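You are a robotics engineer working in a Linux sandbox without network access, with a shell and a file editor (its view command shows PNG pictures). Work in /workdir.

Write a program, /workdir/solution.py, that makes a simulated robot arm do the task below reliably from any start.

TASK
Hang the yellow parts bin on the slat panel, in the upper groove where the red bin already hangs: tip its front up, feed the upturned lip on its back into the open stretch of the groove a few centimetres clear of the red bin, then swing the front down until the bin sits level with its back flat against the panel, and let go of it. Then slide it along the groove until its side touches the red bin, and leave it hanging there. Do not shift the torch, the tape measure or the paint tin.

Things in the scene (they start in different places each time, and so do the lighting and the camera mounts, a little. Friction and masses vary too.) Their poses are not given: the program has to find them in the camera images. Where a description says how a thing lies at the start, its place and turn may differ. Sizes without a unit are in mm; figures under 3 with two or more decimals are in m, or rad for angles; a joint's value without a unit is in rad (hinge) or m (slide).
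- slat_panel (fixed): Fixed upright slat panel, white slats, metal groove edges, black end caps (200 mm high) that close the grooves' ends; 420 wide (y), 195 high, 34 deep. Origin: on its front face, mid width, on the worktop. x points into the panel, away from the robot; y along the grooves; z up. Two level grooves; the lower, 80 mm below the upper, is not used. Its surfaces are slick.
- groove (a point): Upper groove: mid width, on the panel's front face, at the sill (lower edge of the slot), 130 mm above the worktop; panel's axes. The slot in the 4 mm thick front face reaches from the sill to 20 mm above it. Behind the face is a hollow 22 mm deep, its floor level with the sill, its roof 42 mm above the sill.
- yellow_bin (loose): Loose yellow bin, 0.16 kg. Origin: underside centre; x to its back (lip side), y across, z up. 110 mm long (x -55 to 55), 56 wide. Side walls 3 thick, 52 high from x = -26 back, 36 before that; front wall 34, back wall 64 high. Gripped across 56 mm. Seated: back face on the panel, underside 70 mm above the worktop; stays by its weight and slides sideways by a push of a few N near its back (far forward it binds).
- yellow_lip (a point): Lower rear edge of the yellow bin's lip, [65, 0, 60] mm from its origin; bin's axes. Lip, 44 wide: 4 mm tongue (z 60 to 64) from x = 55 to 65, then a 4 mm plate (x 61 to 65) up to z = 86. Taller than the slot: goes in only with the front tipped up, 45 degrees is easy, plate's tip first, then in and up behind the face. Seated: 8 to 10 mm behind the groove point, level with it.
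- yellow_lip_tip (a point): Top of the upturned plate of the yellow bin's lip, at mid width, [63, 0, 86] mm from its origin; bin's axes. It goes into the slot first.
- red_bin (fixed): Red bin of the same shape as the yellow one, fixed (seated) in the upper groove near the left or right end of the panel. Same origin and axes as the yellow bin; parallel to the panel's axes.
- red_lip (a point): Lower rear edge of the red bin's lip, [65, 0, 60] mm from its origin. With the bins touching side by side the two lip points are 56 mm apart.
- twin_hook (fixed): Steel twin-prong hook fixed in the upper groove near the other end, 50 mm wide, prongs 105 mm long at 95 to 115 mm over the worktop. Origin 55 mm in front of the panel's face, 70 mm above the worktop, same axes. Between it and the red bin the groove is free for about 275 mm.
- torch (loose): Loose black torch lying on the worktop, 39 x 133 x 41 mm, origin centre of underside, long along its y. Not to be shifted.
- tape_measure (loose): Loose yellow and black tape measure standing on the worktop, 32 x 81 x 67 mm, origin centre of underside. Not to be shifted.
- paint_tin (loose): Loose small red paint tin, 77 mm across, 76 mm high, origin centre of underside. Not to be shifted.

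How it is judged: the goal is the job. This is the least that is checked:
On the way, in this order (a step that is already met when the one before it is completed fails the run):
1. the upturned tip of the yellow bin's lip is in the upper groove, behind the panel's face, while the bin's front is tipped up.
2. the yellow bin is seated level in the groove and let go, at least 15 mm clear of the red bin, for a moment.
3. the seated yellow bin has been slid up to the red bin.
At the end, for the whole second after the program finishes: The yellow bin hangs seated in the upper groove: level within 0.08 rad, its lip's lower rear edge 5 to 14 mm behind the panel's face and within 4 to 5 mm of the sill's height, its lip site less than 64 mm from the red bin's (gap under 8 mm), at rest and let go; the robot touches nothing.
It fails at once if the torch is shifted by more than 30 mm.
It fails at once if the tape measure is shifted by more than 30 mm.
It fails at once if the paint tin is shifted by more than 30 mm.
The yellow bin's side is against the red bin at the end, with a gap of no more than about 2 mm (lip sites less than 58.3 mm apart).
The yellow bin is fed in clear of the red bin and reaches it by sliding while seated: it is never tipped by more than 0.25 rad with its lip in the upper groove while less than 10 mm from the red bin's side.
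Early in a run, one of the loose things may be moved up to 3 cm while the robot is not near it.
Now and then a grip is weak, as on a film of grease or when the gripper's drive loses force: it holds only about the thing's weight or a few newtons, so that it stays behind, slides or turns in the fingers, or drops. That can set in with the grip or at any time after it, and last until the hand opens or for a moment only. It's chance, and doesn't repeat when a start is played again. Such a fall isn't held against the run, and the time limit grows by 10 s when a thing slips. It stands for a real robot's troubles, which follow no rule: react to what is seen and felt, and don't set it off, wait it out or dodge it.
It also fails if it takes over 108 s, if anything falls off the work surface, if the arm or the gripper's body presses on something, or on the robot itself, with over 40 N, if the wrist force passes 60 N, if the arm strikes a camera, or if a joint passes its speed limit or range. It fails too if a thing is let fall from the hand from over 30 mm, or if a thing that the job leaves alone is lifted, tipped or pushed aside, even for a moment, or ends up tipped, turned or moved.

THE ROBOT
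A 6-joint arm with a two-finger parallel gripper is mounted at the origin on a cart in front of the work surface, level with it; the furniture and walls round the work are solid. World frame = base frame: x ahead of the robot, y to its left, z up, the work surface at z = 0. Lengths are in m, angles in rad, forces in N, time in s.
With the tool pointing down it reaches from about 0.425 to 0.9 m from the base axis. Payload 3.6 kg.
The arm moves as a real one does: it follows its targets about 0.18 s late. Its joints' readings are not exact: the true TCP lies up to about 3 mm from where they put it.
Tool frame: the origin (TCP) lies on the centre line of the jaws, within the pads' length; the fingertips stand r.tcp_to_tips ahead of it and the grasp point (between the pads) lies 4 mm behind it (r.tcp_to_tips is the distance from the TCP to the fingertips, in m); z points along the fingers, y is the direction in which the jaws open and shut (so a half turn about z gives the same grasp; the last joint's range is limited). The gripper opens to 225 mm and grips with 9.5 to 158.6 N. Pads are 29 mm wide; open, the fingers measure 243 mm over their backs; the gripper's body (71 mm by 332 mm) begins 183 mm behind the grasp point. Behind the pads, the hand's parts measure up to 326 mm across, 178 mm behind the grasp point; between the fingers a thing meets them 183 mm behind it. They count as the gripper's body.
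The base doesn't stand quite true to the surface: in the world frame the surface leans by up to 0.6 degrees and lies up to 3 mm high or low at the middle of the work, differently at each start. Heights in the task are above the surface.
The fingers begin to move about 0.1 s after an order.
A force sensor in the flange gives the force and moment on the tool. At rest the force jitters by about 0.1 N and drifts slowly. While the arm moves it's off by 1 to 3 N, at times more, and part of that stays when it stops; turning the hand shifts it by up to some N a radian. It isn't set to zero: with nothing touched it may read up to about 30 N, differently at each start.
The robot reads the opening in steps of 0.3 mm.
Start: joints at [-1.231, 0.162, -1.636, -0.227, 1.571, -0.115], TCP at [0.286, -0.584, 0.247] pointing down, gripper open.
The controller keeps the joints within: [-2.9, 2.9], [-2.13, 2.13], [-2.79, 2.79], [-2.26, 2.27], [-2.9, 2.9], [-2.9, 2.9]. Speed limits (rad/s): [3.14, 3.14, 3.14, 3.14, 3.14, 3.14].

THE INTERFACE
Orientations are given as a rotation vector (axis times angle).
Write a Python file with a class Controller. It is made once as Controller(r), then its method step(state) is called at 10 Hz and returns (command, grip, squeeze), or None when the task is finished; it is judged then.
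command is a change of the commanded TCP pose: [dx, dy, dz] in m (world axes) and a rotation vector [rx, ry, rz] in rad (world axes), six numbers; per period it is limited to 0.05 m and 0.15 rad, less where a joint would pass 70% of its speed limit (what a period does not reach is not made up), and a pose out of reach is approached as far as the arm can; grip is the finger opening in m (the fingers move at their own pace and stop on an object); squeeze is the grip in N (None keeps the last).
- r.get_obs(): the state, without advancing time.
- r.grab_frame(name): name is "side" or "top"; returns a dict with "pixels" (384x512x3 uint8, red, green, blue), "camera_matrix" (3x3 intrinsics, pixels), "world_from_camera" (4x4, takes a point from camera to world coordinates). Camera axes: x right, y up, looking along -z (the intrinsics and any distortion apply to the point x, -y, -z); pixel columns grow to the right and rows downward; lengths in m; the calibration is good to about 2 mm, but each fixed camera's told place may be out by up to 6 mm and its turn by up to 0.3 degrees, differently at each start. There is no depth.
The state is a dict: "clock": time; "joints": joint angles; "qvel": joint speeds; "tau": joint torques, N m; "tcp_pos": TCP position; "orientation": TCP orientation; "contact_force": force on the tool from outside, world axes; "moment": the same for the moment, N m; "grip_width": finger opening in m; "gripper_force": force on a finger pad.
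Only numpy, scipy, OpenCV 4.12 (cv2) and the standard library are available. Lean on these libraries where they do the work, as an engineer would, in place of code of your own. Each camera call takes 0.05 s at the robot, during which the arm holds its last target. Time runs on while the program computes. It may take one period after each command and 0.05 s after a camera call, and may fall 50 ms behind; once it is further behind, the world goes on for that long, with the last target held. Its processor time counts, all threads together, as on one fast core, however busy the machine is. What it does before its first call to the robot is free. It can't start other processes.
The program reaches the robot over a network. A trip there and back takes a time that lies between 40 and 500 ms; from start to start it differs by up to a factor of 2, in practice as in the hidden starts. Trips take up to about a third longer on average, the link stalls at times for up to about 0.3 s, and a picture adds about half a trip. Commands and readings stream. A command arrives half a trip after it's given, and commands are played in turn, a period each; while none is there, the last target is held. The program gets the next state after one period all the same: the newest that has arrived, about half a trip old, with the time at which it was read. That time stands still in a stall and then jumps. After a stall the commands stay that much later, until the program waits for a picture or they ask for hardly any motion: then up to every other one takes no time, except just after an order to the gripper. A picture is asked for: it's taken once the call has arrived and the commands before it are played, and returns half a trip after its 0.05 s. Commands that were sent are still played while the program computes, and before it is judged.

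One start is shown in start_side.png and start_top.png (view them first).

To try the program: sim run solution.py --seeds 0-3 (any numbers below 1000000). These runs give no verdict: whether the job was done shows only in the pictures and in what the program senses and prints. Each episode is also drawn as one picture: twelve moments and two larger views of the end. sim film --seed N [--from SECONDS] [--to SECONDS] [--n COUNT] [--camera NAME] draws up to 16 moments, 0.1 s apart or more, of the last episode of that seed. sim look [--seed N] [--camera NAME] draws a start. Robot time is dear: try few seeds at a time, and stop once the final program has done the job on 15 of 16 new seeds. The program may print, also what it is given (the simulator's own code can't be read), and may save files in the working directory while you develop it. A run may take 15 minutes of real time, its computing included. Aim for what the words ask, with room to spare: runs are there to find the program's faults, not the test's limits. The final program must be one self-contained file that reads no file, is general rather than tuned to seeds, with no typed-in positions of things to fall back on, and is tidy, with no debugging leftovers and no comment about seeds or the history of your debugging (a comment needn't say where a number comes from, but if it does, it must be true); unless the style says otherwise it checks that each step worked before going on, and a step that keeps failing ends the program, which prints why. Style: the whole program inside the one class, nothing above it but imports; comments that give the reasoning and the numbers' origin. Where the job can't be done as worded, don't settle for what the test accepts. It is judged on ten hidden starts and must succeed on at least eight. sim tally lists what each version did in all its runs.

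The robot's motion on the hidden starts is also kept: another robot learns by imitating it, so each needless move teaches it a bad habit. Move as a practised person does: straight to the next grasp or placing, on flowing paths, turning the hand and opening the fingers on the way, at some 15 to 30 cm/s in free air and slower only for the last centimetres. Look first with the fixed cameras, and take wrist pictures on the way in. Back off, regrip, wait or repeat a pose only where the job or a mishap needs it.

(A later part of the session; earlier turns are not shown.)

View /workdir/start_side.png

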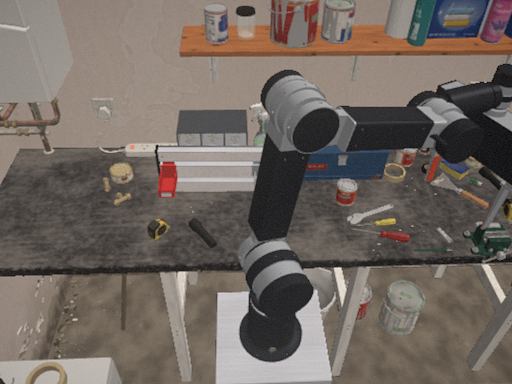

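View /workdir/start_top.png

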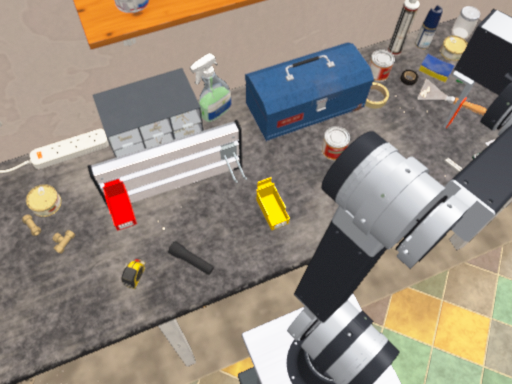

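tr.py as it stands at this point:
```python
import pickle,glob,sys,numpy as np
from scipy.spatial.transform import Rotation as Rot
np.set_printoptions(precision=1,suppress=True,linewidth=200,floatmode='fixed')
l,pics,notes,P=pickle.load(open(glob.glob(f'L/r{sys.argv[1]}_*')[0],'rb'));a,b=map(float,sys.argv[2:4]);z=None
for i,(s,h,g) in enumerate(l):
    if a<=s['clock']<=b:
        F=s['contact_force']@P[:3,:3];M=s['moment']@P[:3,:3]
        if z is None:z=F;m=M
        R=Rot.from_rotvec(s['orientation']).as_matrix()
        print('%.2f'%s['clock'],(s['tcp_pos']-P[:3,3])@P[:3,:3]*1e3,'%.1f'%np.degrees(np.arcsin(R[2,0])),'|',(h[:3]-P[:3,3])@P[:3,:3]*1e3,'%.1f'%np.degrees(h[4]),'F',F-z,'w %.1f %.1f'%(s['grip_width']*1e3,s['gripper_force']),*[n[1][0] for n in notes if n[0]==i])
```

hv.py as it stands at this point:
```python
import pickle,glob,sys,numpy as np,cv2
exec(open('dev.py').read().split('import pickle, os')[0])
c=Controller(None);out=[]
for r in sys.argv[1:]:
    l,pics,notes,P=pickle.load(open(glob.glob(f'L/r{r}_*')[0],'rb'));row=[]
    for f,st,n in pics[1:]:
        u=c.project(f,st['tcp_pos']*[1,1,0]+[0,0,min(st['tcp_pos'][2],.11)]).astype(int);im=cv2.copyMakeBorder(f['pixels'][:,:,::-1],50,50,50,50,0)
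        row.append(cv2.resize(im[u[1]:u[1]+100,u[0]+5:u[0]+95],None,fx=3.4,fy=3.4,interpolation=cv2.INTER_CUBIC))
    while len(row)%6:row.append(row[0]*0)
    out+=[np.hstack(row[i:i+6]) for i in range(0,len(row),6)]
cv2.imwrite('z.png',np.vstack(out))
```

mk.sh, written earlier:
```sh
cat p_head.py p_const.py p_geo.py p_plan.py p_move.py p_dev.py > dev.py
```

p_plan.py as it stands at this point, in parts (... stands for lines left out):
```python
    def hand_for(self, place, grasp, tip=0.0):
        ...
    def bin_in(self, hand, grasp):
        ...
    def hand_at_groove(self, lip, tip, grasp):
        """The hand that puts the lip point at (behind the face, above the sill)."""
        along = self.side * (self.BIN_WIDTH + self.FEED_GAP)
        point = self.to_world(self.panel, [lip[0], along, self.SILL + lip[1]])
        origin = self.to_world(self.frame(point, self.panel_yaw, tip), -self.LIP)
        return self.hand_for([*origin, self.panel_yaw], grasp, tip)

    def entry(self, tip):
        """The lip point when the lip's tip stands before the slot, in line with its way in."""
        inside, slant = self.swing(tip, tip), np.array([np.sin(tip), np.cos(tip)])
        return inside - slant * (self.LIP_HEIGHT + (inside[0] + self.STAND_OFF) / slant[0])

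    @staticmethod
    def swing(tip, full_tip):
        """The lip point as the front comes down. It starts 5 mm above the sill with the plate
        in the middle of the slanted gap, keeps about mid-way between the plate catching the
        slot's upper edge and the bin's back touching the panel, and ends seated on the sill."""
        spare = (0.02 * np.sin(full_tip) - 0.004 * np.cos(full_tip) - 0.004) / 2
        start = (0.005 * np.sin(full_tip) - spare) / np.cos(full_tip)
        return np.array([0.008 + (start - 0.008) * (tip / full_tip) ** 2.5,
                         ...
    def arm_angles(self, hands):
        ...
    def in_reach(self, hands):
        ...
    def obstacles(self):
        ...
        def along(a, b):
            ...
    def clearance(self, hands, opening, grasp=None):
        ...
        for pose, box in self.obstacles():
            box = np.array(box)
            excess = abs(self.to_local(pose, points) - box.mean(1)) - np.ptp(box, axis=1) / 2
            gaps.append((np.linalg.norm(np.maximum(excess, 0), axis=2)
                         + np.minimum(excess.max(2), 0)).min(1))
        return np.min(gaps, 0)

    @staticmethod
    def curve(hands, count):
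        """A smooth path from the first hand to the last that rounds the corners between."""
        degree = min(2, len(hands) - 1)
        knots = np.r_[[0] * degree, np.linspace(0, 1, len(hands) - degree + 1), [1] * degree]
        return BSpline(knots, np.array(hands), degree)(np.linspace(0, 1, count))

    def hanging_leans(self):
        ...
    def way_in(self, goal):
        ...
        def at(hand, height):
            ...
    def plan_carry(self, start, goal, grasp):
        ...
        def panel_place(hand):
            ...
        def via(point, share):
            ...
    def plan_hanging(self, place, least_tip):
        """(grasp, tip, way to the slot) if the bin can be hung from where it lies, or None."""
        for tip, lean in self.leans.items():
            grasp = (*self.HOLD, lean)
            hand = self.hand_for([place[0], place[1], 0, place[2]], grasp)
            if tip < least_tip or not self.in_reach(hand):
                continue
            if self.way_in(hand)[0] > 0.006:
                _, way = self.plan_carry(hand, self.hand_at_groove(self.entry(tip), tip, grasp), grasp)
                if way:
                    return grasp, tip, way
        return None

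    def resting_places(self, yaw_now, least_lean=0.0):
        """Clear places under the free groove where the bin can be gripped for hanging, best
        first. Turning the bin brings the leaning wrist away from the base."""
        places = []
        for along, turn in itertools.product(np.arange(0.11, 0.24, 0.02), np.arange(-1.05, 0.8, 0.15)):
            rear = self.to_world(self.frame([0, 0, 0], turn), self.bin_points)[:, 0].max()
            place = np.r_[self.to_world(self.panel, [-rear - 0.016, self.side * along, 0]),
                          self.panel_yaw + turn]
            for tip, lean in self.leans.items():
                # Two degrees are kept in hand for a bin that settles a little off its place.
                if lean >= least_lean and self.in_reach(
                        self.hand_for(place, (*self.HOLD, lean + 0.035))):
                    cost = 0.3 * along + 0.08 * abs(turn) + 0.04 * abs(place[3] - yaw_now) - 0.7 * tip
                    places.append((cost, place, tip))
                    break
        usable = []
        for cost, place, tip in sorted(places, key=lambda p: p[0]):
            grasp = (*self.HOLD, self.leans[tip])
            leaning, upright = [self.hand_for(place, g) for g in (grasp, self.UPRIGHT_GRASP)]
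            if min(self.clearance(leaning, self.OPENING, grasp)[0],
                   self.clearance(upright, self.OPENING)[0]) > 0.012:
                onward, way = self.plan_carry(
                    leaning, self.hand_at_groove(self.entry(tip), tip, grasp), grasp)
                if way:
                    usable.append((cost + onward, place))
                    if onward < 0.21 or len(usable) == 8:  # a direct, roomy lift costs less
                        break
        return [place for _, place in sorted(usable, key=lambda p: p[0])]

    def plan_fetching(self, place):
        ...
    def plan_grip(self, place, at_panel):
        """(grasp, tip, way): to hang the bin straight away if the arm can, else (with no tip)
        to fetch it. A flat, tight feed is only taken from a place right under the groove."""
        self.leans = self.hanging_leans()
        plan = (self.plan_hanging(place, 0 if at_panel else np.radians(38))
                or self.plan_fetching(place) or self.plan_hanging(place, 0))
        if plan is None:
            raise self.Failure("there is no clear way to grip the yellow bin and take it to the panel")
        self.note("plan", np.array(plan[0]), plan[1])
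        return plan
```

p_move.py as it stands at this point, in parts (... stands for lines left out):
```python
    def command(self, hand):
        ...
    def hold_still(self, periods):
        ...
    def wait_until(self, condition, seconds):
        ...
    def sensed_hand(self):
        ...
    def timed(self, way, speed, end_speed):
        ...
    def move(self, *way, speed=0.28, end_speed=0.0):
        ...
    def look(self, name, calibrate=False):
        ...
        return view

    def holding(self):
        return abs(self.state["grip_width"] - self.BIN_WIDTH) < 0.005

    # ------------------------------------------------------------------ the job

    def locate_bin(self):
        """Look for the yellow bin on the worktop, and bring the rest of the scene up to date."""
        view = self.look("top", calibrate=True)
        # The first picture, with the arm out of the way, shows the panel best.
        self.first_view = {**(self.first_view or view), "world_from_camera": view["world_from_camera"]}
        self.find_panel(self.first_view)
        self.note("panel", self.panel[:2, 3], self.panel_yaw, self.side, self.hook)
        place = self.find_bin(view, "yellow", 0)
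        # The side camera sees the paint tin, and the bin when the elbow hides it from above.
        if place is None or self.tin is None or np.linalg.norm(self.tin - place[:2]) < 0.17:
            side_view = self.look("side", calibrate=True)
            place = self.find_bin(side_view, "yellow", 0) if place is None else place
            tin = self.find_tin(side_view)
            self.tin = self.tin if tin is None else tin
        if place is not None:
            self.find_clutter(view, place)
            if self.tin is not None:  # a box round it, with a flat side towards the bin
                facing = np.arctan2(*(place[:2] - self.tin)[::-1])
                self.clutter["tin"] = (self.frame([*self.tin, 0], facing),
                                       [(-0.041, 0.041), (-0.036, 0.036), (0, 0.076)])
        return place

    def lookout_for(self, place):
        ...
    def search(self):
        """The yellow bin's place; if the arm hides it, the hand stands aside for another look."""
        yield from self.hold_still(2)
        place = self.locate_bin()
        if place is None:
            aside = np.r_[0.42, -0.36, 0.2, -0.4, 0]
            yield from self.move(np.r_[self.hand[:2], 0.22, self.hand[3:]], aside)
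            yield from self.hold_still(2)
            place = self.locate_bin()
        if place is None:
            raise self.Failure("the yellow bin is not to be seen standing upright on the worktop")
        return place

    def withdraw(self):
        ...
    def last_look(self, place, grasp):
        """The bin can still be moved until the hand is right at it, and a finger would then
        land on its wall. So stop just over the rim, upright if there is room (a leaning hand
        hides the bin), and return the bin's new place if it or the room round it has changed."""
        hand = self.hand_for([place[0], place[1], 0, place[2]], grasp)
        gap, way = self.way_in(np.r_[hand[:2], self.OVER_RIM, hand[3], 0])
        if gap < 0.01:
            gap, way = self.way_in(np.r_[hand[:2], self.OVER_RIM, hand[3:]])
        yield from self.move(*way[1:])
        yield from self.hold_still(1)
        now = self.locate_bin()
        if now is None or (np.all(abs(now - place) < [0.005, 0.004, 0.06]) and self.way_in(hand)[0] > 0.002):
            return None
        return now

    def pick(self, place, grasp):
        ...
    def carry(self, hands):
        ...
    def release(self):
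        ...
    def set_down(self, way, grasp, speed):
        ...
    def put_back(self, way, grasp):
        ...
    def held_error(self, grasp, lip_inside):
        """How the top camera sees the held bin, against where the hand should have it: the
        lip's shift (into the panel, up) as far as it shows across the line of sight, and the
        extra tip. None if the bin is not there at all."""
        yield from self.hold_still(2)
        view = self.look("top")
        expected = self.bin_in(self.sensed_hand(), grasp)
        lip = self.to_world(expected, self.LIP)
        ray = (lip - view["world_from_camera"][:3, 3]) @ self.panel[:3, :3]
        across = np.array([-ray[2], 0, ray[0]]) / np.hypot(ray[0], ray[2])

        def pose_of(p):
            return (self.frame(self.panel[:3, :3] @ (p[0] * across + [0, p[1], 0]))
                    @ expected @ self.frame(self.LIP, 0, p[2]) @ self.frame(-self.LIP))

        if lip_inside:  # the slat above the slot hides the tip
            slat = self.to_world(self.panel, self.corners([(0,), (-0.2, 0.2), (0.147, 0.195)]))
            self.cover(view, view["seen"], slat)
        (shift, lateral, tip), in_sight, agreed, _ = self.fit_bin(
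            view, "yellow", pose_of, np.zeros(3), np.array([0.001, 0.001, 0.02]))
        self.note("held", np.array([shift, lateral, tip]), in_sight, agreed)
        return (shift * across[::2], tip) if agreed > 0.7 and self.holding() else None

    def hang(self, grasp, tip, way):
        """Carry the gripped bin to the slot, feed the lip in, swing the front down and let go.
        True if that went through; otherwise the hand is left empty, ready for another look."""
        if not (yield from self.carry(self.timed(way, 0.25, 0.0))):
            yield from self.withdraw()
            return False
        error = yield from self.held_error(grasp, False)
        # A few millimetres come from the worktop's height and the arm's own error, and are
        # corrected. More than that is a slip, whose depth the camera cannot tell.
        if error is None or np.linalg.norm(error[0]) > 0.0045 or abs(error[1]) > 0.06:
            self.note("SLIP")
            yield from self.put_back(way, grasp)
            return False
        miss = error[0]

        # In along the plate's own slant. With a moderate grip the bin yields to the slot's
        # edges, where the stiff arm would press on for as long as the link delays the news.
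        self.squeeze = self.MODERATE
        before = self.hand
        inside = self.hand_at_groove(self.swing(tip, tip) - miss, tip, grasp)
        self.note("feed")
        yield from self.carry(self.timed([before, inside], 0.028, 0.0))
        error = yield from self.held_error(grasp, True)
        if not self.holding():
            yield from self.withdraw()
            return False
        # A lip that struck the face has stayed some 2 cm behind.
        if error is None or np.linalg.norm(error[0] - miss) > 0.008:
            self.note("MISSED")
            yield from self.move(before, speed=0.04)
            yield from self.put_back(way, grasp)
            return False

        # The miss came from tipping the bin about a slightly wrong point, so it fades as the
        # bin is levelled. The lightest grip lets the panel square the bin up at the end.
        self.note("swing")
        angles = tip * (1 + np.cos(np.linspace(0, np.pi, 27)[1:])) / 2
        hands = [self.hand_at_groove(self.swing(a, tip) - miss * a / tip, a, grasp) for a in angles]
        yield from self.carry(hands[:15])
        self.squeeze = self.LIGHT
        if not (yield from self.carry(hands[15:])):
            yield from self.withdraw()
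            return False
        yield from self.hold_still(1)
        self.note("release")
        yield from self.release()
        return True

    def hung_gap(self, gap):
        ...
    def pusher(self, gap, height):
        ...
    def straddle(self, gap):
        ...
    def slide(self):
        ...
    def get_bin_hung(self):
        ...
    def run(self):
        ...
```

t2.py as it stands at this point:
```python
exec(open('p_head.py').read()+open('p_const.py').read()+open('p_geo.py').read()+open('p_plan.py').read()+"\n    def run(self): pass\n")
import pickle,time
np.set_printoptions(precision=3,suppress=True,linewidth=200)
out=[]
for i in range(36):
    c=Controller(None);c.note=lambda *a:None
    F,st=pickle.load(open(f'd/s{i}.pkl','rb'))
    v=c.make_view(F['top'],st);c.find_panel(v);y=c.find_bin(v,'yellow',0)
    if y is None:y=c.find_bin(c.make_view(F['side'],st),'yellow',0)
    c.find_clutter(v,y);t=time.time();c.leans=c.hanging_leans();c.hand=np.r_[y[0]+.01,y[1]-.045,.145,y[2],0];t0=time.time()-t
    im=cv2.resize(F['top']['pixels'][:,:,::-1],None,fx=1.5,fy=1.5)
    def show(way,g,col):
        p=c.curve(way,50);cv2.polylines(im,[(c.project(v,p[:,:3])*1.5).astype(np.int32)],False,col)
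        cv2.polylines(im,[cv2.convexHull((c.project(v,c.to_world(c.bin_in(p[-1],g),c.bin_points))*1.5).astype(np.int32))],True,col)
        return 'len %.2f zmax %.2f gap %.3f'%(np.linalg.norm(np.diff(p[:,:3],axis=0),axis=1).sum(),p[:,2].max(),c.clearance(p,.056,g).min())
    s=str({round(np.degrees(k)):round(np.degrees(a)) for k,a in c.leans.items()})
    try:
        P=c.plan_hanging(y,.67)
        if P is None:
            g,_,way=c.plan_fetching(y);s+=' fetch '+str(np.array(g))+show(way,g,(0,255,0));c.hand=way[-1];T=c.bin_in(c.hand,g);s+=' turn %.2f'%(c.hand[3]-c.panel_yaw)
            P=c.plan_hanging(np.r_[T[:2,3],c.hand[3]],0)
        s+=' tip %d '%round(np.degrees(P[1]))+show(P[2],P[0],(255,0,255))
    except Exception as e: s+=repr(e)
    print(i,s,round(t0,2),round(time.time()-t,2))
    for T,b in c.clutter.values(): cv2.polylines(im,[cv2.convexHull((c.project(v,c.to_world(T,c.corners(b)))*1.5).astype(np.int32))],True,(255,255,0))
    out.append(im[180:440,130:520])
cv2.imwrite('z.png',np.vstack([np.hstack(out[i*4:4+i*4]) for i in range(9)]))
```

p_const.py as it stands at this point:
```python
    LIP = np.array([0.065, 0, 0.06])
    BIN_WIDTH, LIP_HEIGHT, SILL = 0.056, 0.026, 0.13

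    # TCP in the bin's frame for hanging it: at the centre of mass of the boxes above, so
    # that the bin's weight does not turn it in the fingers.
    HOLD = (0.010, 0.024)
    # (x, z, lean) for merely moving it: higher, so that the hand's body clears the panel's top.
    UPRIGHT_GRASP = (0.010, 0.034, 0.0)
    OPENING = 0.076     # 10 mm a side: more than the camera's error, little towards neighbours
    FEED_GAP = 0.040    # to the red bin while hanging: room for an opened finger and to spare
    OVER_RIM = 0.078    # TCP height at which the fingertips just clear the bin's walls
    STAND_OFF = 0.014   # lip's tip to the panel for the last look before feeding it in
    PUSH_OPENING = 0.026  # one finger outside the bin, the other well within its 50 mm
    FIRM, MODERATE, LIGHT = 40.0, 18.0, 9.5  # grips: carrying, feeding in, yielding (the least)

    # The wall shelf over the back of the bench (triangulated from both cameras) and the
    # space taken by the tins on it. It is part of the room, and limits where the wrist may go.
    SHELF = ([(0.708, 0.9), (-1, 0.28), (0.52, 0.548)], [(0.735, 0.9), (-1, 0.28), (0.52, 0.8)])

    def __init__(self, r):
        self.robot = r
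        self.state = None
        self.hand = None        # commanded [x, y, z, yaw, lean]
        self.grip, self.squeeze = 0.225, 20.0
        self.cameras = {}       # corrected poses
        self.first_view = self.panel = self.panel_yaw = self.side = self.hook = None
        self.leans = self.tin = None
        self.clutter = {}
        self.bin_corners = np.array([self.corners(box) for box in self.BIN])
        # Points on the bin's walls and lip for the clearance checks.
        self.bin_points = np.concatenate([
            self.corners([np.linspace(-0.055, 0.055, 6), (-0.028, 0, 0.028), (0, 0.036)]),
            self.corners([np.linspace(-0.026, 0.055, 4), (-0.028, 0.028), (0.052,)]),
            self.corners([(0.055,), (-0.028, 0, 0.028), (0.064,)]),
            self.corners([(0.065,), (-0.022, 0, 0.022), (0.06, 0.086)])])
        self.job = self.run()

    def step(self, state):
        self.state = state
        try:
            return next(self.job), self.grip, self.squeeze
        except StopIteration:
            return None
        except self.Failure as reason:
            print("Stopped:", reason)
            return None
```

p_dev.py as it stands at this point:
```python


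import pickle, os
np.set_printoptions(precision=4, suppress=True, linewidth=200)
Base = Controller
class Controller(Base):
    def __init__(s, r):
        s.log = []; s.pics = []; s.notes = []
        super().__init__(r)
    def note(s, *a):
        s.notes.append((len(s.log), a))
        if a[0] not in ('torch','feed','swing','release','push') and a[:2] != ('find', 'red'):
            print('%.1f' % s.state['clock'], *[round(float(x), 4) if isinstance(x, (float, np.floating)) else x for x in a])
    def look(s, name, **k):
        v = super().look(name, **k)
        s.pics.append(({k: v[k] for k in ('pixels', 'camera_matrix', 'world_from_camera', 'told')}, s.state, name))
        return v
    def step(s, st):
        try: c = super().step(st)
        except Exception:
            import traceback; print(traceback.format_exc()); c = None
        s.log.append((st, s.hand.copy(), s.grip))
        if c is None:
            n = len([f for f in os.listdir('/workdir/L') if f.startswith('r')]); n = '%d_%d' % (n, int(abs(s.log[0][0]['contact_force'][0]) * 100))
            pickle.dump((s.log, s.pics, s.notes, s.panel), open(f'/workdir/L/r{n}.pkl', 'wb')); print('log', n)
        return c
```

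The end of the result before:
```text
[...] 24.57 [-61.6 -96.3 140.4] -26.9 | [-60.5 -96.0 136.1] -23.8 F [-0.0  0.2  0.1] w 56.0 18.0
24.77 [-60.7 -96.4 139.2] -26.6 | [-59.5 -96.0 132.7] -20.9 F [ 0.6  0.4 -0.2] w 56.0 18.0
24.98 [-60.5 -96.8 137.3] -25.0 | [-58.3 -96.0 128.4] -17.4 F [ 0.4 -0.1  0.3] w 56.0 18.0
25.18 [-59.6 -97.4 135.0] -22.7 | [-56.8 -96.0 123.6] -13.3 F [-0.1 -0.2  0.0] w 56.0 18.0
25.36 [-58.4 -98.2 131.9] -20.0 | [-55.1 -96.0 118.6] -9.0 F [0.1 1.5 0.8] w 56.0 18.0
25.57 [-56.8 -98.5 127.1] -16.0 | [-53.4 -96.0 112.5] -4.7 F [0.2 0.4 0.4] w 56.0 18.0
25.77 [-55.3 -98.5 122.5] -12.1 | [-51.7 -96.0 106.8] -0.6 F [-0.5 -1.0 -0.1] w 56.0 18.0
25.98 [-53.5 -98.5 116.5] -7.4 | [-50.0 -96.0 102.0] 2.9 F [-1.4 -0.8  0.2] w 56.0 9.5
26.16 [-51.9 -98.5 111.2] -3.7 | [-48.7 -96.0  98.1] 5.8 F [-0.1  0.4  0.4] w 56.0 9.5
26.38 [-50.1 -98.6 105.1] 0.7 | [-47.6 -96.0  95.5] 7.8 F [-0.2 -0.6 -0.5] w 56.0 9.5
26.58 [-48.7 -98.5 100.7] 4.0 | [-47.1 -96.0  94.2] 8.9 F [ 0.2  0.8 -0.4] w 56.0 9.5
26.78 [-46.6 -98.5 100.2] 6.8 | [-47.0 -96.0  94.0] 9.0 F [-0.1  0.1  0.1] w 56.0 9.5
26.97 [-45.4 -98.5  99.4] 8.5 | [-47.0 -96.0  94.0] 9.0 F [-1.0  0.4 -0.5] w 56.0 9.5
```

```bash
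cd /workdir; python3 - <<'E'
s=open('p_plan.py').read()
a=s.index("    def entry(");b=s.index("    @staticmethod\n    def swing")
s=s[:a]+'''    def feed(self, tip):
        """Lip points for feeding in along the plate's slant, from before the slot to inside.

        On the line through the middle of the slanted gap, the tip would clear the sill by only
        5 mm and the slat above by 10, so it starts higher and joins that line once it is in.
        """
        inside, slant = self.swing(tip, tip), np.array([np.sin(tip), np.cos(tip)])
        return [inside - slant * (self.LIP_HEIGHT + (inside[0] - depth) / slant[0]) + [0, raised]
                for depth, raised in ((-self.STAND_OFF, 0.004), (0, 0.004), (0.005, 0))] + [inside]

'''+s[b:]
s=s.replace("self.entry(tip)","self.feed(tip)[0]")
open('p_plan.py','w').write(s)
s=open('p_move.py').read()
a=s.index('        """How the top camera sees the held');b=s.index('        yield from self.hold_still(2)\n        view = self.look("top")\n        expected')
s=s[:a]+'''        """How the top camera sees the held bin, against where the hand should have it: the
        lip's shift across the line of sight, that direction (into the panel, up), and the extra
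        tip. None if the bin is nowhere near."""
'''+s[b:]
s=s.replace("return (shift * across[::2], tip) if","return (shift, across[::2], tip) if")
a=s.index("        # A few millimetres come");b=s.index("        error = yield from self.held_error(grasp, True)")
s=s[:a]+'''        # Up to some 7 mm come from the worktop's height and the play in the arm's joints, and
        # are corrected. More than that is a slip, whose depth the camera cannot tell.
        if error is None or abs(error[0]) > 0.0075 or abs(error[2]) > 0.06:
            self.note("SLIP")
            yield from self.put_back(way, grasp)
            return False
        shift, miss = error[0], error[0] * error[1]

        # With a moderate grip the bin yields to the slot's edges, where the stiff arm would
        # press on for as long as the link delays the news.
        self.squeeze = self.MODERATE
        way_in = [self.hand] + [self.hand_at_groove(lip - miss, tip, grasp) for lip in self.feed(tip)[1:]]
        self.note("feed")
        yield from self.carry(self.timed(way_in, 0.03, 0.0))
'''+s[b:]
s=s.replace('''        # A lip that struck the face has stayed some 2 cm behind.
        if error is None or np.linalg.norm(error[0] - miss) > 0.008:''','''        # A lip that struck the face has stayed 2 cm behind, of which the camera sees 15 mm.
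        if error is None or error[0] < shift - 0.007:''').replace("self.move(before, speed=0.04)","self.move(*way_in[-2::-1], speed=0.04)")
open('p_move.py','w').write(s)
E
sh mk.sh
inj(){ cp dev.py $1.py; cat >> $1.py; }
for v in 0.006 -0.006; do inj i$v <<E
B2=Controller
class Controller(B2):
    def pick(s,place,grasp):
        return (yield from super().pick(place,(grasp[0]+($v if grasp[2]>.25 else 0),*grasp[1:])))
E
sim run i$v.py --seeds 29 | grep -v -e drawn -e find -e panel -e tin; done
inj idrop <<'E'
B2=Controller
class Controller(B2):
    n=0
    def carry(s,hands):
        if len(hands)>12 and s.n<2:
            s.n+=1;k=int(len(hands)*(.5 if s.n==1 else .85))
            yield from super().carry(hands[:k]);s.grip=.066;s.note('DROP',s.hand)
            return (yield from super().carry(list(hands[k:])+[hands[-1]]*10))
        return (yield from super().carry(hands))
E
sim run idrop.py --seeds 7,21 | grep -v -e panel -e tin
```

```text
seed 29: ran (46.25 s, 1.44 s of it while the program computed)
  peaks (forces smoothed over 0.04 s; joint_speed as a share of its limit): {'wrist_N': 30.94, 'joint_speed': 0.44}
  printed:
    4.2 plan [0.01   0.024  0.4712] 0.733
    6.4 plan [0.01   0.024  0.4712] 0.733
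    9.5 gripped 0.056 39.8737
    13.2 held [-0.0047 -0.0027 -0.0014] 0.8774 0.8999
    15.5 held [-0.002  -0.0011 -0.0376] 0.7924 0.8972
    21.2 hung -0.0185 0.0473 0.7242 0.813
    23.4 plan [0.01  0.034 0.   ] 0.0
    25.8 gripped 0.056 39.8313
    28.5 plan [0.01   0.024  0.5236] 0.7854
    30.9 gripped 0.056 39.4989
    33.4 held [-0.0057  0.0002 -0.0075] 0.8783 0.8892
    35.7 held [ 0.0012  0.0001 -0.0156] 0.6885 0.8883
    41.5 hung -0.0017 0.0381 0.5698 0.9214
    43.2 red True 0.003
    44.9 hung -0.0013 -0.0001 0.8332 0.9316
    The yellow bin hangs against the red one.
    log 15_982
1 run
seed 29: ran (25.83 s, 0.89 s of it while the program computed)
  peaks (forces smoothed over 0.04 s; joint_speed as a share of its limit): {'wrist_N': 11.86, 'joint_speed': 0.44}
  printed:
    4.2 plan [0.01   0.024  0.4712] 0.733
    6.4 plan [0.01   0.024  0.4712] 0.733
    9.5 gripped 0.056 39.8268
    13.2 held [-0.0012 -0.0017  0.0104] 0.8592 0.9048
    15.3 held [-0.0011 -0.0004 -0.0073] 0.7331 0.9004
    21.0 hung -0.0013 0.038 0.5637 0.8992
    22.8 red True 0.003
    24.4 hung -0.0007 -0.0003 0.8161 0.9327
    The yellow bin hangs against the red one.
    log 16_982
1 run
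seed 7: ran (38.66 s, 1.28 s of it while the program computed)
  peaks (forces smoothed over 0.04 s; joint_speed as a share of its limit): {'wrist_N': 21.73, 'joint_speed': 0.43}
  printed:
    0.2 find yellow [ 0.533  -0.2282  0.1072] 0.9961 0.9451 [637, 1943]
    3.8 find yellow [ 0.5392 -0.2253  0.1079] 0.9942 0.9379 [500, 1748]
    4.3 plan [0.01   0.024  0.5061] 0.733
    6.3 find yellow [0.3918 0.3512 2.8144] 1.0 0.1896 [708, 717]
    6.7 find yellow [ 0.5226 -0.2343  0.1039] 0.9736 0.8308 [279, 801]
    6.7 plan [0.01   0.024  0.5061] 0.733
    9.7 gripped 0.056 21.9788
    11.2 DROP [ 0.4806 -0.0938  0.2199  0.0041  0.1477]
    11.7 LOST
    12.5 hung 0.0014 0.0381 0.9734 0.0
    13.0 find yellow [ 0.4126 -0.0645 -0.4763] 0.9277 0.9644 [240, 1065]
    13.0 plan [0.01  0.034 0.   ] 0.0
    16.1 gripped 0.056 39.8837
    18.1 DROP [ 0.5007  0.1457  0.1039 -0.5492  0.    ]
    18.6 LOST
    20.3 find yellow [ 0.4997  0.1302 -0.6072] 1.0 0.9381 [396, 1542]
    20.3 plan [0.01   0.024  0.5236] 0.733
    23.4 gripped 0.056 39.9981
    25.9 held [-0.0004 -0.0001 -0.0087] 0.9119 0.922
    28.0 held [ 0.0048  0.0001 -0.0444] 0.7246 0.9258
    33.8 hung -0.0026 0.0379 0.5246 0.9211
    35.6 red True 0.003
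    37.2 hung -0.0022 0.0004 0.8077 0.9405
    The yellow bin hangs against the red one.
    log 17_369
seed 21: ran (38.04 s, 1.49 s of it while the program computed)
  peaks (forces smoothed over 0.04 s; joint_speed as a share of its limit): {'wrist_N': 27.33, 'joint_speed': 0.43}
  printed:
    0.3 find yellow [ 0.5171 -0.0971 -0.1461] 1.0 0.9338 [364, 1415]
    4.4 find yellow [ 0.5243 -0.1242 -0.1462] 0.944 0.9329 [298, 1230]
    4.4 plan [0.01  0.034 0.   ] 0.0
    6.4 find yellow [ 0.5196 -0.1245 -0.1625] 0.4902 0.9454 [98, 515]
    8.2 gripped 0.056 39.9064
    9.7 DROP [ 0.4233  0.0231  0.1137 -0.3816  0.    ]
    10.2 LOST
    11.8 find yellow [ 0.3872  0.0535 -0.1662] 0.401 0.9289 [96, 139]
    11.8 plan [0.01  0.034 0.   ] 0.0
    14.9 gripped 0.056 39.3024
    16.7 DROP [ 0.5288  0.2007  0.0995 -0.5955  0.    ]
    17.2 LOST
    18.9 find yellow [ 0.5037  0.2176 -0.4173] 1.0 0.919 [389, 1419]
    18.9 plan [0.01   0.024  0.5585] 0.733
    22.2 gripped 0.056 40.336
    24.8 held [-0.0042  0.0011  0.0088] 0.8905 0.897
    27.2 held [ 0.0025  0.0021 -0.0417] 0.6807 0.9084
    33.0 hung -0.001 0.0388 0.8098 0.9092
    34.8 red True 0.003
    36.6 hung -0.0015 -0.0001 0.907 0.9035
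    The yellow bin hangs against the red one.
    log 18_844
seed 7 drawn, picture: /workdir/pics/film_64_7.png
seed 21 drawn, picture: /workdir/pics/film_64_21.png
2 run
```

```bash
cd /workdir; python3 tr.py 15 13.3 20; python3 hv.py 15 16
```

View /workdir/z.png

```text
13.41 [-100.7   95.7  114.9] -14.9 | [-95.7  96.0 119.2] -15.0 F [0.0 0.0 0.0] w 56.0 17.9
13.51 [-100.8   95.7  114.7] -14.9 | [-93.7  96.0 121.2] -15.0 F [-0.2 -0.2  0.1] w 56.0 17.9
13.61 [-101.0   95.7  114.1] -15.0 | [-91.7  96.0 123.2] -15.0 F [-0.4 -0.2 -0.2] w 56.0 17.9
13.70 [-100.2   95.8  114.6] -15.0 | [-89.6  96.0 125.2] -15.0 F [-0.9 -0.7 -0.5] w 56.0 17.9
13.81 [-97.8  96.2 117.3] -15.0 | [-87.5  96.0 127.1] -15.0 F [-0.8 -0.1  0.2] w 56.0 17.9
13.90 [-95.7  96.5 119.6] -15.0 | [-85.4  96.0 129.0] -15.0 F [-0.1 -0.4 -0.2] w 56.0 17.9
13.98 [-93.8  96.8 121.6] -14.9 | [-83.3  96.0 130.9] -15.0 F [-0.1 -0.1 -0.2] w 56.0 17.9
14.11 [-91.2  97.3 124.3] -14.9 | [-81.0  96.0 132.5] -15.0 F [ 0.0  0.2 -0.3] w 56.0 17.9
14.21 [-89.2  97.4 126.4] -14.9 | [-78.6  96.0 134.0] -15.0 F [-0.5 -0.5 -0.6] w 56.0 17.9
14.31 [-86.9  97.1 128.4] -14.9 | [-76.5  96.0 135.9] -15.0 F [-0.5  0.2 -0.3] w 56.0 17.9
14.41 [-84.6  96.7 130.3] -14.9 | [-74.4  96.0 137.9] -15.0 F [-0.6  0.2 -0.2] w 56.0 17.9
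14.51 [-82.3  96.5 132.0] -14.9 | [-72.5  96.0 139.9] -15.0 F [-0.9  0.2 -0.8] w 56.0 17.9
14.61 [-79.9  96.4 133.7] -14.9 | [-70.5  96.1 142.0] -15.0 F [-1.1  0.8 -1.1] w 56.0 17.9
14.70 [-77.9  96.3 135.3] -15.0 | [-68.6  96.1 144.0] -15.0 F [-0.7 -0.2  0.4] w 56.0 17.9
14.81 [-75.6  96.3 137.3] -15.0 | [-66.7  96.1 146.1] -15.0 F [-0.8 -0.1  0.1] w 56.0 17.9
14.91 [-73.5  96.3 139.3] -14.9 | [-65.4  96.1 147.5] -15.0 F [-1.7 -0.1 -0.3] w 56.0 17.9
15.01 [-73.3  96.3 140.3] -15.2 | [-65.4  96.1 147.5] -15.0 F [-11.4   0.3  -3.1] w 56.0 17.9
15.11 [-73.2  96.2 141.2] -15.4 | [-65.4  96.1 147.5] -15.0 F [-18.7   0.4  -4.5] w 56.0 17.9
15.20 [-73.1  96.2 142.1] -15.6 | [-65.4  96.1 147.3] -14.8 F [-23.8  -0.2  -6.7] w 56.0 17.9 held swing
15.63 [-72.6  96.3 143.6] -15.8 | [-65.3  96.1 146.8] -14.4 F [-30.1   1.1  -6.8] w 56.0 18.0
15.73 [-72.6  96.3 143.6] -15.8 | [-65.2  96.1 145.9] -13.6 F [-30.0   1.0  -6.9] w 56.0 18.0
15.82 [-72.6  96.3 143.6] -15.8 | [-65.0  96.1 144.6] -12.6 F [-30.0   1.1  -6.7] w 56.0 18.0
15.93 [-72.6  96.3 143.6] -15.8 | [-64.7  96.1 143.1] -11.3 F [-29.9   0.9  -6.9] w 56.0 18.0
16.03 [-71.2  96.6 142.8] -15.5 | [-64.4  96.1 141.2] -9.7 F [-28.4   1.7  -3.6] w 56.0 18.0
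16.13 [-70.4  96.6 141.7] -14.9 | [-64.0  96.1 139.0] -7.9 F [-28.6   0.4  -3.4] w 56.0 18.0
16.23 [-70.0  96.5 140.6] -14.1 | [-63.5  96.1 136.6] -5.9 F [-28.8   3.6  -2.0] w 56.0 18.0
16.32 [-69.4  96.2 139.0] -13.0 | [-63.0  96.1 134.0] -3.8 F [-28.2   4.6  -3.7] w 56.0 18.0
16.43 [-68.8  96.0 137.0] -11.4 | [-62.4  96.1 131.2] -1.4 F [-28.0   5.3  -3.0] w 56.0 18.0
16.53 [-68.1  95.9 134.9] -9.7 | [-61.8  96.1 128.3] 1.0 F [-25.4   5.9  -3.6] w 56.0 18.0
16.63 [-67.2  95.7 132.5] -7.8 | [-61.1  96.1 125.3] 3.5 F [-24.9   5.2  -3.5] w 56.0 18.0
16.73 [-66.0  95.3 130.0] -5.7 | [-60.3  96.1 122.3] 6.0 F [-21.1   2.6  -5.0] w 56.0 18.0
16.82 [-65.0  95.2 127.8] -3.8 | [-59.5  96.1 118.8] 8.5 F [-20.0   3.4  -3.7] w 56.0 18.0
16.93 [-63.6  95.1 124.8] -1.2 | [-58.6  96.1 115.3] 11.0 F [-17.0   2.6  -2.8] w 56.0 18.0
17.02 [-62.1  95.0 122.0] 1.3 | [-57.8  96.1 111.9] 13.4 F [-14.2   3.3  -3.4] w 56.0 18.0
17.13 [-60.4  94.9 119.0] 4.1 | [-56.9  96.1 108.7] 15.8 F [-11.3   2.3  -2.8] w 56.0 18.0
17.23 [-58.7  94.7 116.7] 6.6 | [-56.0  96.1 105.8] 17.9 F [-7.7  1.1 -3.6] w 56.0 18.0
17.32 [-55.6  94.2 117.4] 9.4 | [-55.1  96.1 103.1] 19.9 F [-2.7  0.6 -0.6] w 56.0 9.5
17.42 [-53.9  94.3 115.8] 11.7 | [-54.3  96.1 100.8] 21.7 F [ 0.1 -0.6 -1.2] w 56.0 9.5
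17.52 [-52.3  94.2 113.2] 14.1 | [-53.6  96.1  98.7] 23.3 F [ 1.5  0.1 -0.1] w 56.0 9.5
17.62 [-51.2  94.2 109.5] 16.5 | [-52.9  96.1  97.1] 24.6 F [ 1.2 -0.6 -0.6] w 56.0 9.5
17.73 [-50.3  94.3 106.5] 18.6 | [-52.4  96.1  95.7] 25.6 F [ 1.0  1.0 -0.5] w 56.0 9.5
17.83 [-49.4  94.3 103.5] 20.6 | [-52.0  96.1  94.8] 26.4 F [ 1.5 -0.3 -1.0] w 56.0 9.5
17.93 [-48.8  94.3 101.2] 22.3 | [-51.8  96.1  94.2] 26.8 F [ 1.6 -0.5 -1.0] w 56.0 9.5
18.02 [-48.3  94.3  99.4] 23.5 | [-51.7  96.1  94.0] 27.0 F [ 2.6  0.3 -0.7] w 56.0 9.5
18.13 [-47.8  94.3  97.6] 25.0 | [-51.7  96.1  94.0] 27.0 F [ 1.9 -0.0 -0.8] w 56.0 9.5
18.23 [-47.4  94.2  96.4] 25.9 | [-51.7  96.1  94.0] 27.0 F [ 1.7 -0.5 -1.5] w 56.0 9.5 release
18.33 [-47.2  94.2  95.6] 26.5 | [-51.7  96.1  94.0] 27.0 F [ 2.0  0.0 -1.3] w 56.0 9.5
18.43 [-47.6  94.2  95.3] 26.9 | [-51.7  96.1  94.0] 27.0 F [ 2.6  0.1 -0.6] w 56.0 9.5
18.53 [-48.9  94.6  95.1] 27.0 | [-51.7  96.1  94.0] 27.0 F [ 3.0 -0.0 -0.9] w 56.0 9.5
18.63 [-50.0  95.2  94.8] 27.1 | [-51.7  96.1  95.1] 26.8 F [ 2.9  0.2 -0.3] w 56.0 9.5
18.73 [-50.7  95.5  94.7] 27.1 | [-51.7  96.1  97.0] 26.5 F [ 2.5 -0.2  0.0] w 56.2 0.0
18.83 [-50.9  95.7  94.9] 27.1 | [-51.7  96.1 100.7] 25.8 F [ 3.0 -0.5  0.9] w 65.4 0.0
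18.93 [-51.1  95.8  94.8] 27.1 | [-51.6  96.2 105.9] 24.9 F [ 2.6 -0.1  1.0] w 74.5 0.0
19.03 [-51.9  95.6  94.0] 26.9 | [-51.5  96.4 112.0] 23.8 F [2.2 0.3 0.7] w 75.9 0.0
19.12 [-54.9  94.9  92.6] 26.3 | [-51.2  96.6 118.2] 22.6 F [ 2.2  0.0 -0.6] w 75.9 0.0
19.22 [-55.8  94.7  94.5] 25.8 | [-50.9  97.1 124.5] 21.3 F [ 2.1 -0.1  0.2] w 75.9 0.0
19.33 [-55.8  95.5  99.1] 25.0 | [-50.4  97.6 130.8] 20.0 F [ 1.7  0.7 -0.6] w 75.9 0.0
19.42 [-55.7  95.9 103.2] 24.2 | [-49.8  98.5 137.2] 18.5 F [2.5 0.5 0.1] w 75.9 0.0
19.52 [-55.4  96.4 108.8] 23.1 | [-48.8  99.7 143.4] 16.9 F [ 1.7 -0.6  0.3] w 75.9 0.0
19.62 [-55.0  96.8 115.2] 21.8 | [-47.5 101.4 149.1] 15.2 F [ 2.5 -0.3  0.1] w 75.9 0.0
19.72 [-54.6  97.3 120.7] 20.6 | [-45.4 104.0 153.8] 13.2 F [ 1.5  0.0 -0.0] w 75.9 0.0
19.83 [-53.8  98.1 127.8] 19.0 | [-42.9 107.2 155.9] 11.4 F [ 1.8  0.5 -0.2] w 75.9 0.0
19.93 [-52.9  99.3 133.8] 17.5 | [-39.7 111.2 155.0] 9.6 F [ 1.5 -0.8  0.5] w 75.9 0.0
```

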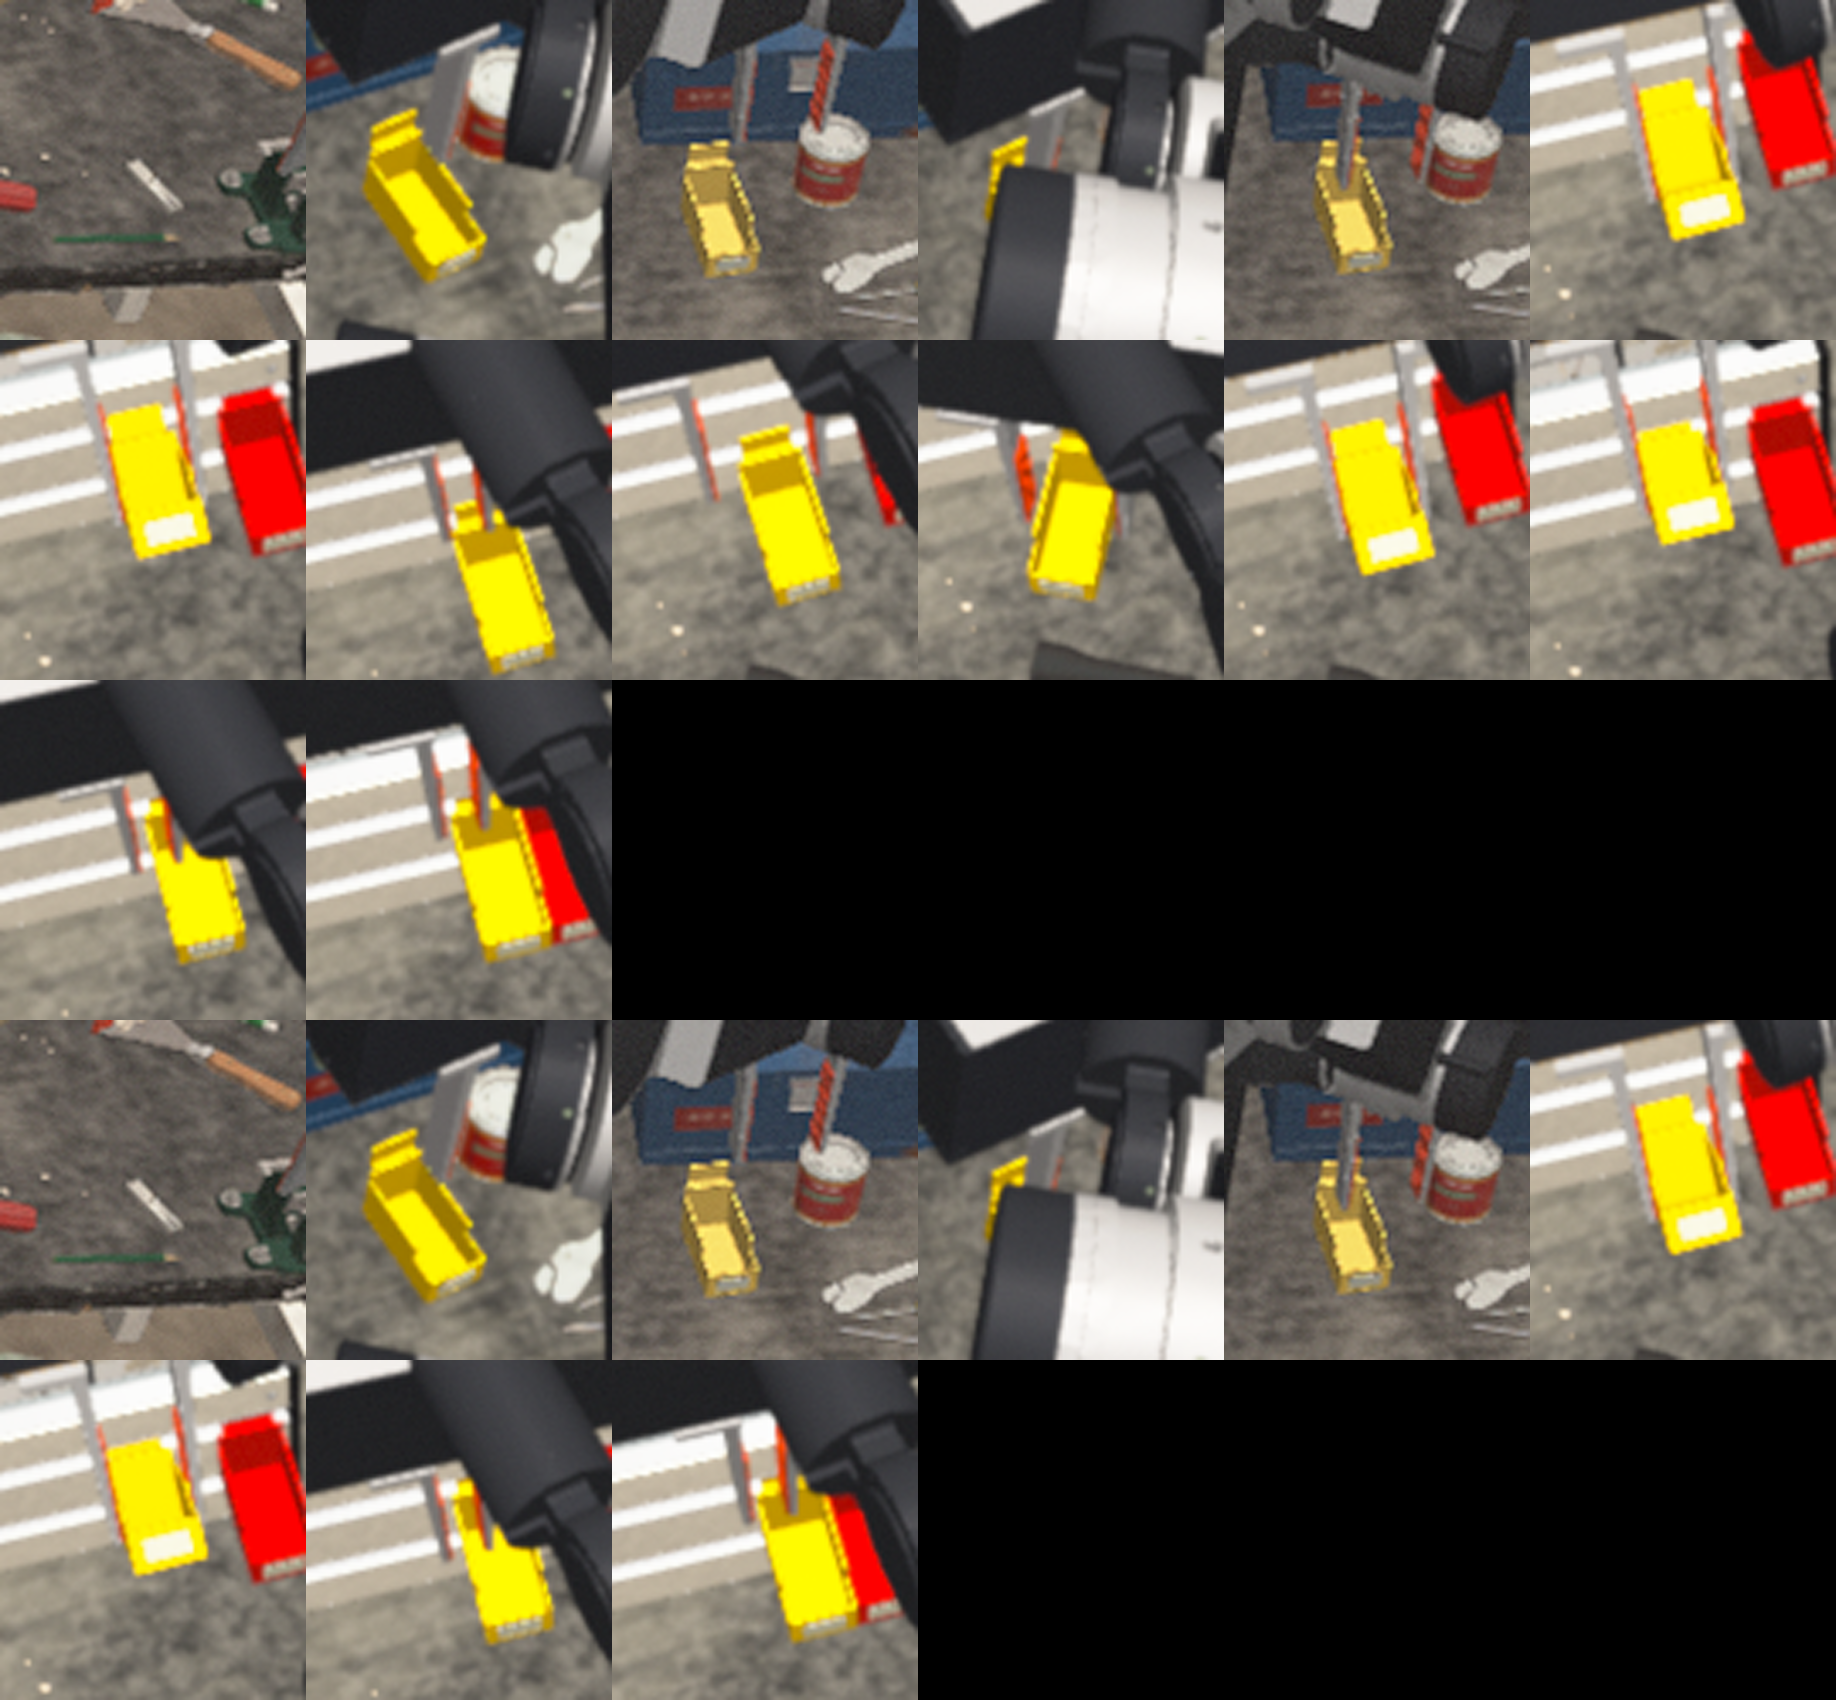

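```bash
cd /workdir; python3 - <<'E'
s=open('p_move.py').read()
a=s.index("        way_in = [self.hand] +");b=s.index("        # The miss came from")
s=s[:a]+'''        way_in = [self.hand] + [self.hand_at_groove(lip - miss, tip, grasp) for lip in self.feed(tip)[1:]]
        self.note("feed")
        zero = self.state["contact_force"]

        def blocked():  # well above the sensor's 1 to 3 N of error and a lip sliding on an edge
            return (zero - self.state["contact_force"]) @ self.panel[:3, 0] > 9

        yield from self.carry(itertools.takewhile(lambda _: not blocked(), self.timed(way_in, 0.03, 0.0)))
        error = None if blocked() else (yield from self.held_error(grasp, True))
        self.note("force", (self.state["contact_force"] - zero) @ self.panel[:3, :3])
        if not self.holding():
            yield from self.withdraw()
            return False
        # A lip that has struck the face either presses on it, or has pushed the bin back in the
        # fingers by up to 2 cm.
        if error is None or blocked() or error[0] < shift - 0.007:
            self.note("MISSED")
            yield from self.move(way_in[0], speed=0.05)
            yield from self.put_back(way, grasp)
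            return False

'''+s[b:]
s=s.replace('''    def locate_bin(self):
        """Look for the yellow bin on the worktop, and bring the rest of the scene up to date."""
        view = self.look("top", calibrate=True)''','''    def locate_bin(self, calibrate=True):
        """Look for the yellow bin on the worktop, and bring the rest of the scene up to date."""
        view = self.look("top", calibrate)''').replace('self.look("side", calibrate=True)','self.look("side", calibrate or "side" not in self.cameras)')
s=s.replace("        now = self.locate_bin()\n","        # The cameras keep the corrections they got together, which agree with each other.\n        now = self.locate_bin(calibrate=False)\n")
open('p_move.py','w').write(s)
s=open('p_const.py').read()
s=s.replace("40.0, 18.0, 9.5","40.0, 14.0, 9.5");open('p_const.py','w').write(s)
s=open('p_plan.py').read()
s=s.replace("np.radians(38)","np.radians(41)");open('p_plan.py','w').write(s)
E
sed -i "s/def look(s, name, \*\*k):/def look(s, name, *k):/; s/super().look(name, \*\*k)/super().look(name, *k)/" p_dev.py; sh mk.sh
inj(){ cp dev.py $1.py; cat >> $1.py; }
for v in 0.006 0.012 -0.011; do inj i$v <<E
B2=Controller
class Controller(B2):
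    n=0
    def pick(s,place,grasp):
        s.n+=1
        return (yield from super().pick(place,(grasp[0]+($v if s.n==1 else 0),*grasp[1:])))
E
sim run i$v.py --seeds 29 | grep -v -e drawn -e find -e panel -e tin; done
```

```text
seed 29: ran (38.92 s, 1.07 s of it while the program computed)
  peaks (forces smoothed over 0.04 s; joint_speed as a share of its limit): {'wrist_N': 23.01, 'joint_speed': 0.44}
  printed:
    4.2 plan [0.01   0.024  0.4712] 0.733
    6.4 plan [0.01   0.024  0.4712] 0.733
    9.3 gripped 0.056 39.7435
    12.9 held [-0.0028 -0.0026 -0.0024] 0.8813 0.9018
    14.6 force [-14.7981   1.0848  -3.8826]
    14.6 MISSED
    21.2 plan [0.01   0.024  0.4887] 0.733
    23.8 gripped 0.056 39.8458
    26.3 held [-0.0028 -0.0002 -0.0057] 0.8634 0.8961
    28.5 held [ 0.0008 -0.0005 -0.0233] 0.7197 0.8943
    28.5 force [-0.0862  0.5532 -0.1211]
    34.2 hung -0.002 0.0373 0.5931 0.9131
    35.9 red True 0.003
    37.5 hung -0.0017 0.0003 0.8692 0.9371
    The yellow bin hangs against the red one.
    log 19_982
1 run
seed 29: ran (39.62 s, 1.11 s of it while the program computed)
  peaks (forces smoothed over 0.04 s; joint_speed as a share of its limit): {'wrist_N': 23.99, 'joint_speed': 0.44}
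  printed:
    4.2 plan [0.01   0.024  0.4712] 0.733
    6.4 plan [0.01   0.024  0.4712] 0.733
    9.5 gripped 0.056 39.8746
    13.2 held [-0.0043 -0.003  -0.0074] 0.8882 0.9
    15.4 held [-0.001  -0.0011 -0.0523] 0.7774 0.8942
    15.4 force [-22.9059   1.2891  -5.38  ]
    15.4 MISSED
    22.1 plan [0.01   0.024  0.4887] 0.733
    24.5 gripped 0.056 39.8671
    27.0 held [-0.0029 -0.0002 -0.0035] 0.8643 0.8937
    29.2 held [ 0.0015 -0.0006 -0.0322] 0.7158 0.8914
    29.2 force [-0.1652 -0.6855  0.5747]
    35.0 hung -0.002 0.0375 0.5917 0.9193
    36.6 red True 0.003
    38.2 hung -0.0018 0.0003 0.8733 0.933
    The yellow bin hangs against the red one.
    log 20_982
1 run
seed 29: ran (25.75 s, 0.88 s of it while the program computed)
  peaks (forces smoothed over 0.04 s; joint_speed as a share of its limit): {'wrist_N': 12.52, 'joint_speed': 0.44}
  printed:
    4.2 plan [0.01   0.024  0.4712] 0.733
    6.4 plan [0.01   0.024  0.4712] 0.733
    9.5 gripped 0.056 39.8135
    13.2 held [ 0.002  -0.0011  0.0161] 0.8535 0.9006
    15.3 held [ 0.0036  0.0004 -0.023 ] 0.7227 0.8914
    15.3 force [-0.162   0.349  -0.0416]
    20.9 hung -0.0014 0.0377 0.5414 0.9133
    22.7 red True 0.003
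    24.4 hung -0.0009 -0.0002 0.8269 0.9302
    The yellow bin hangs against the red one.
    log 21_982
1 run
```

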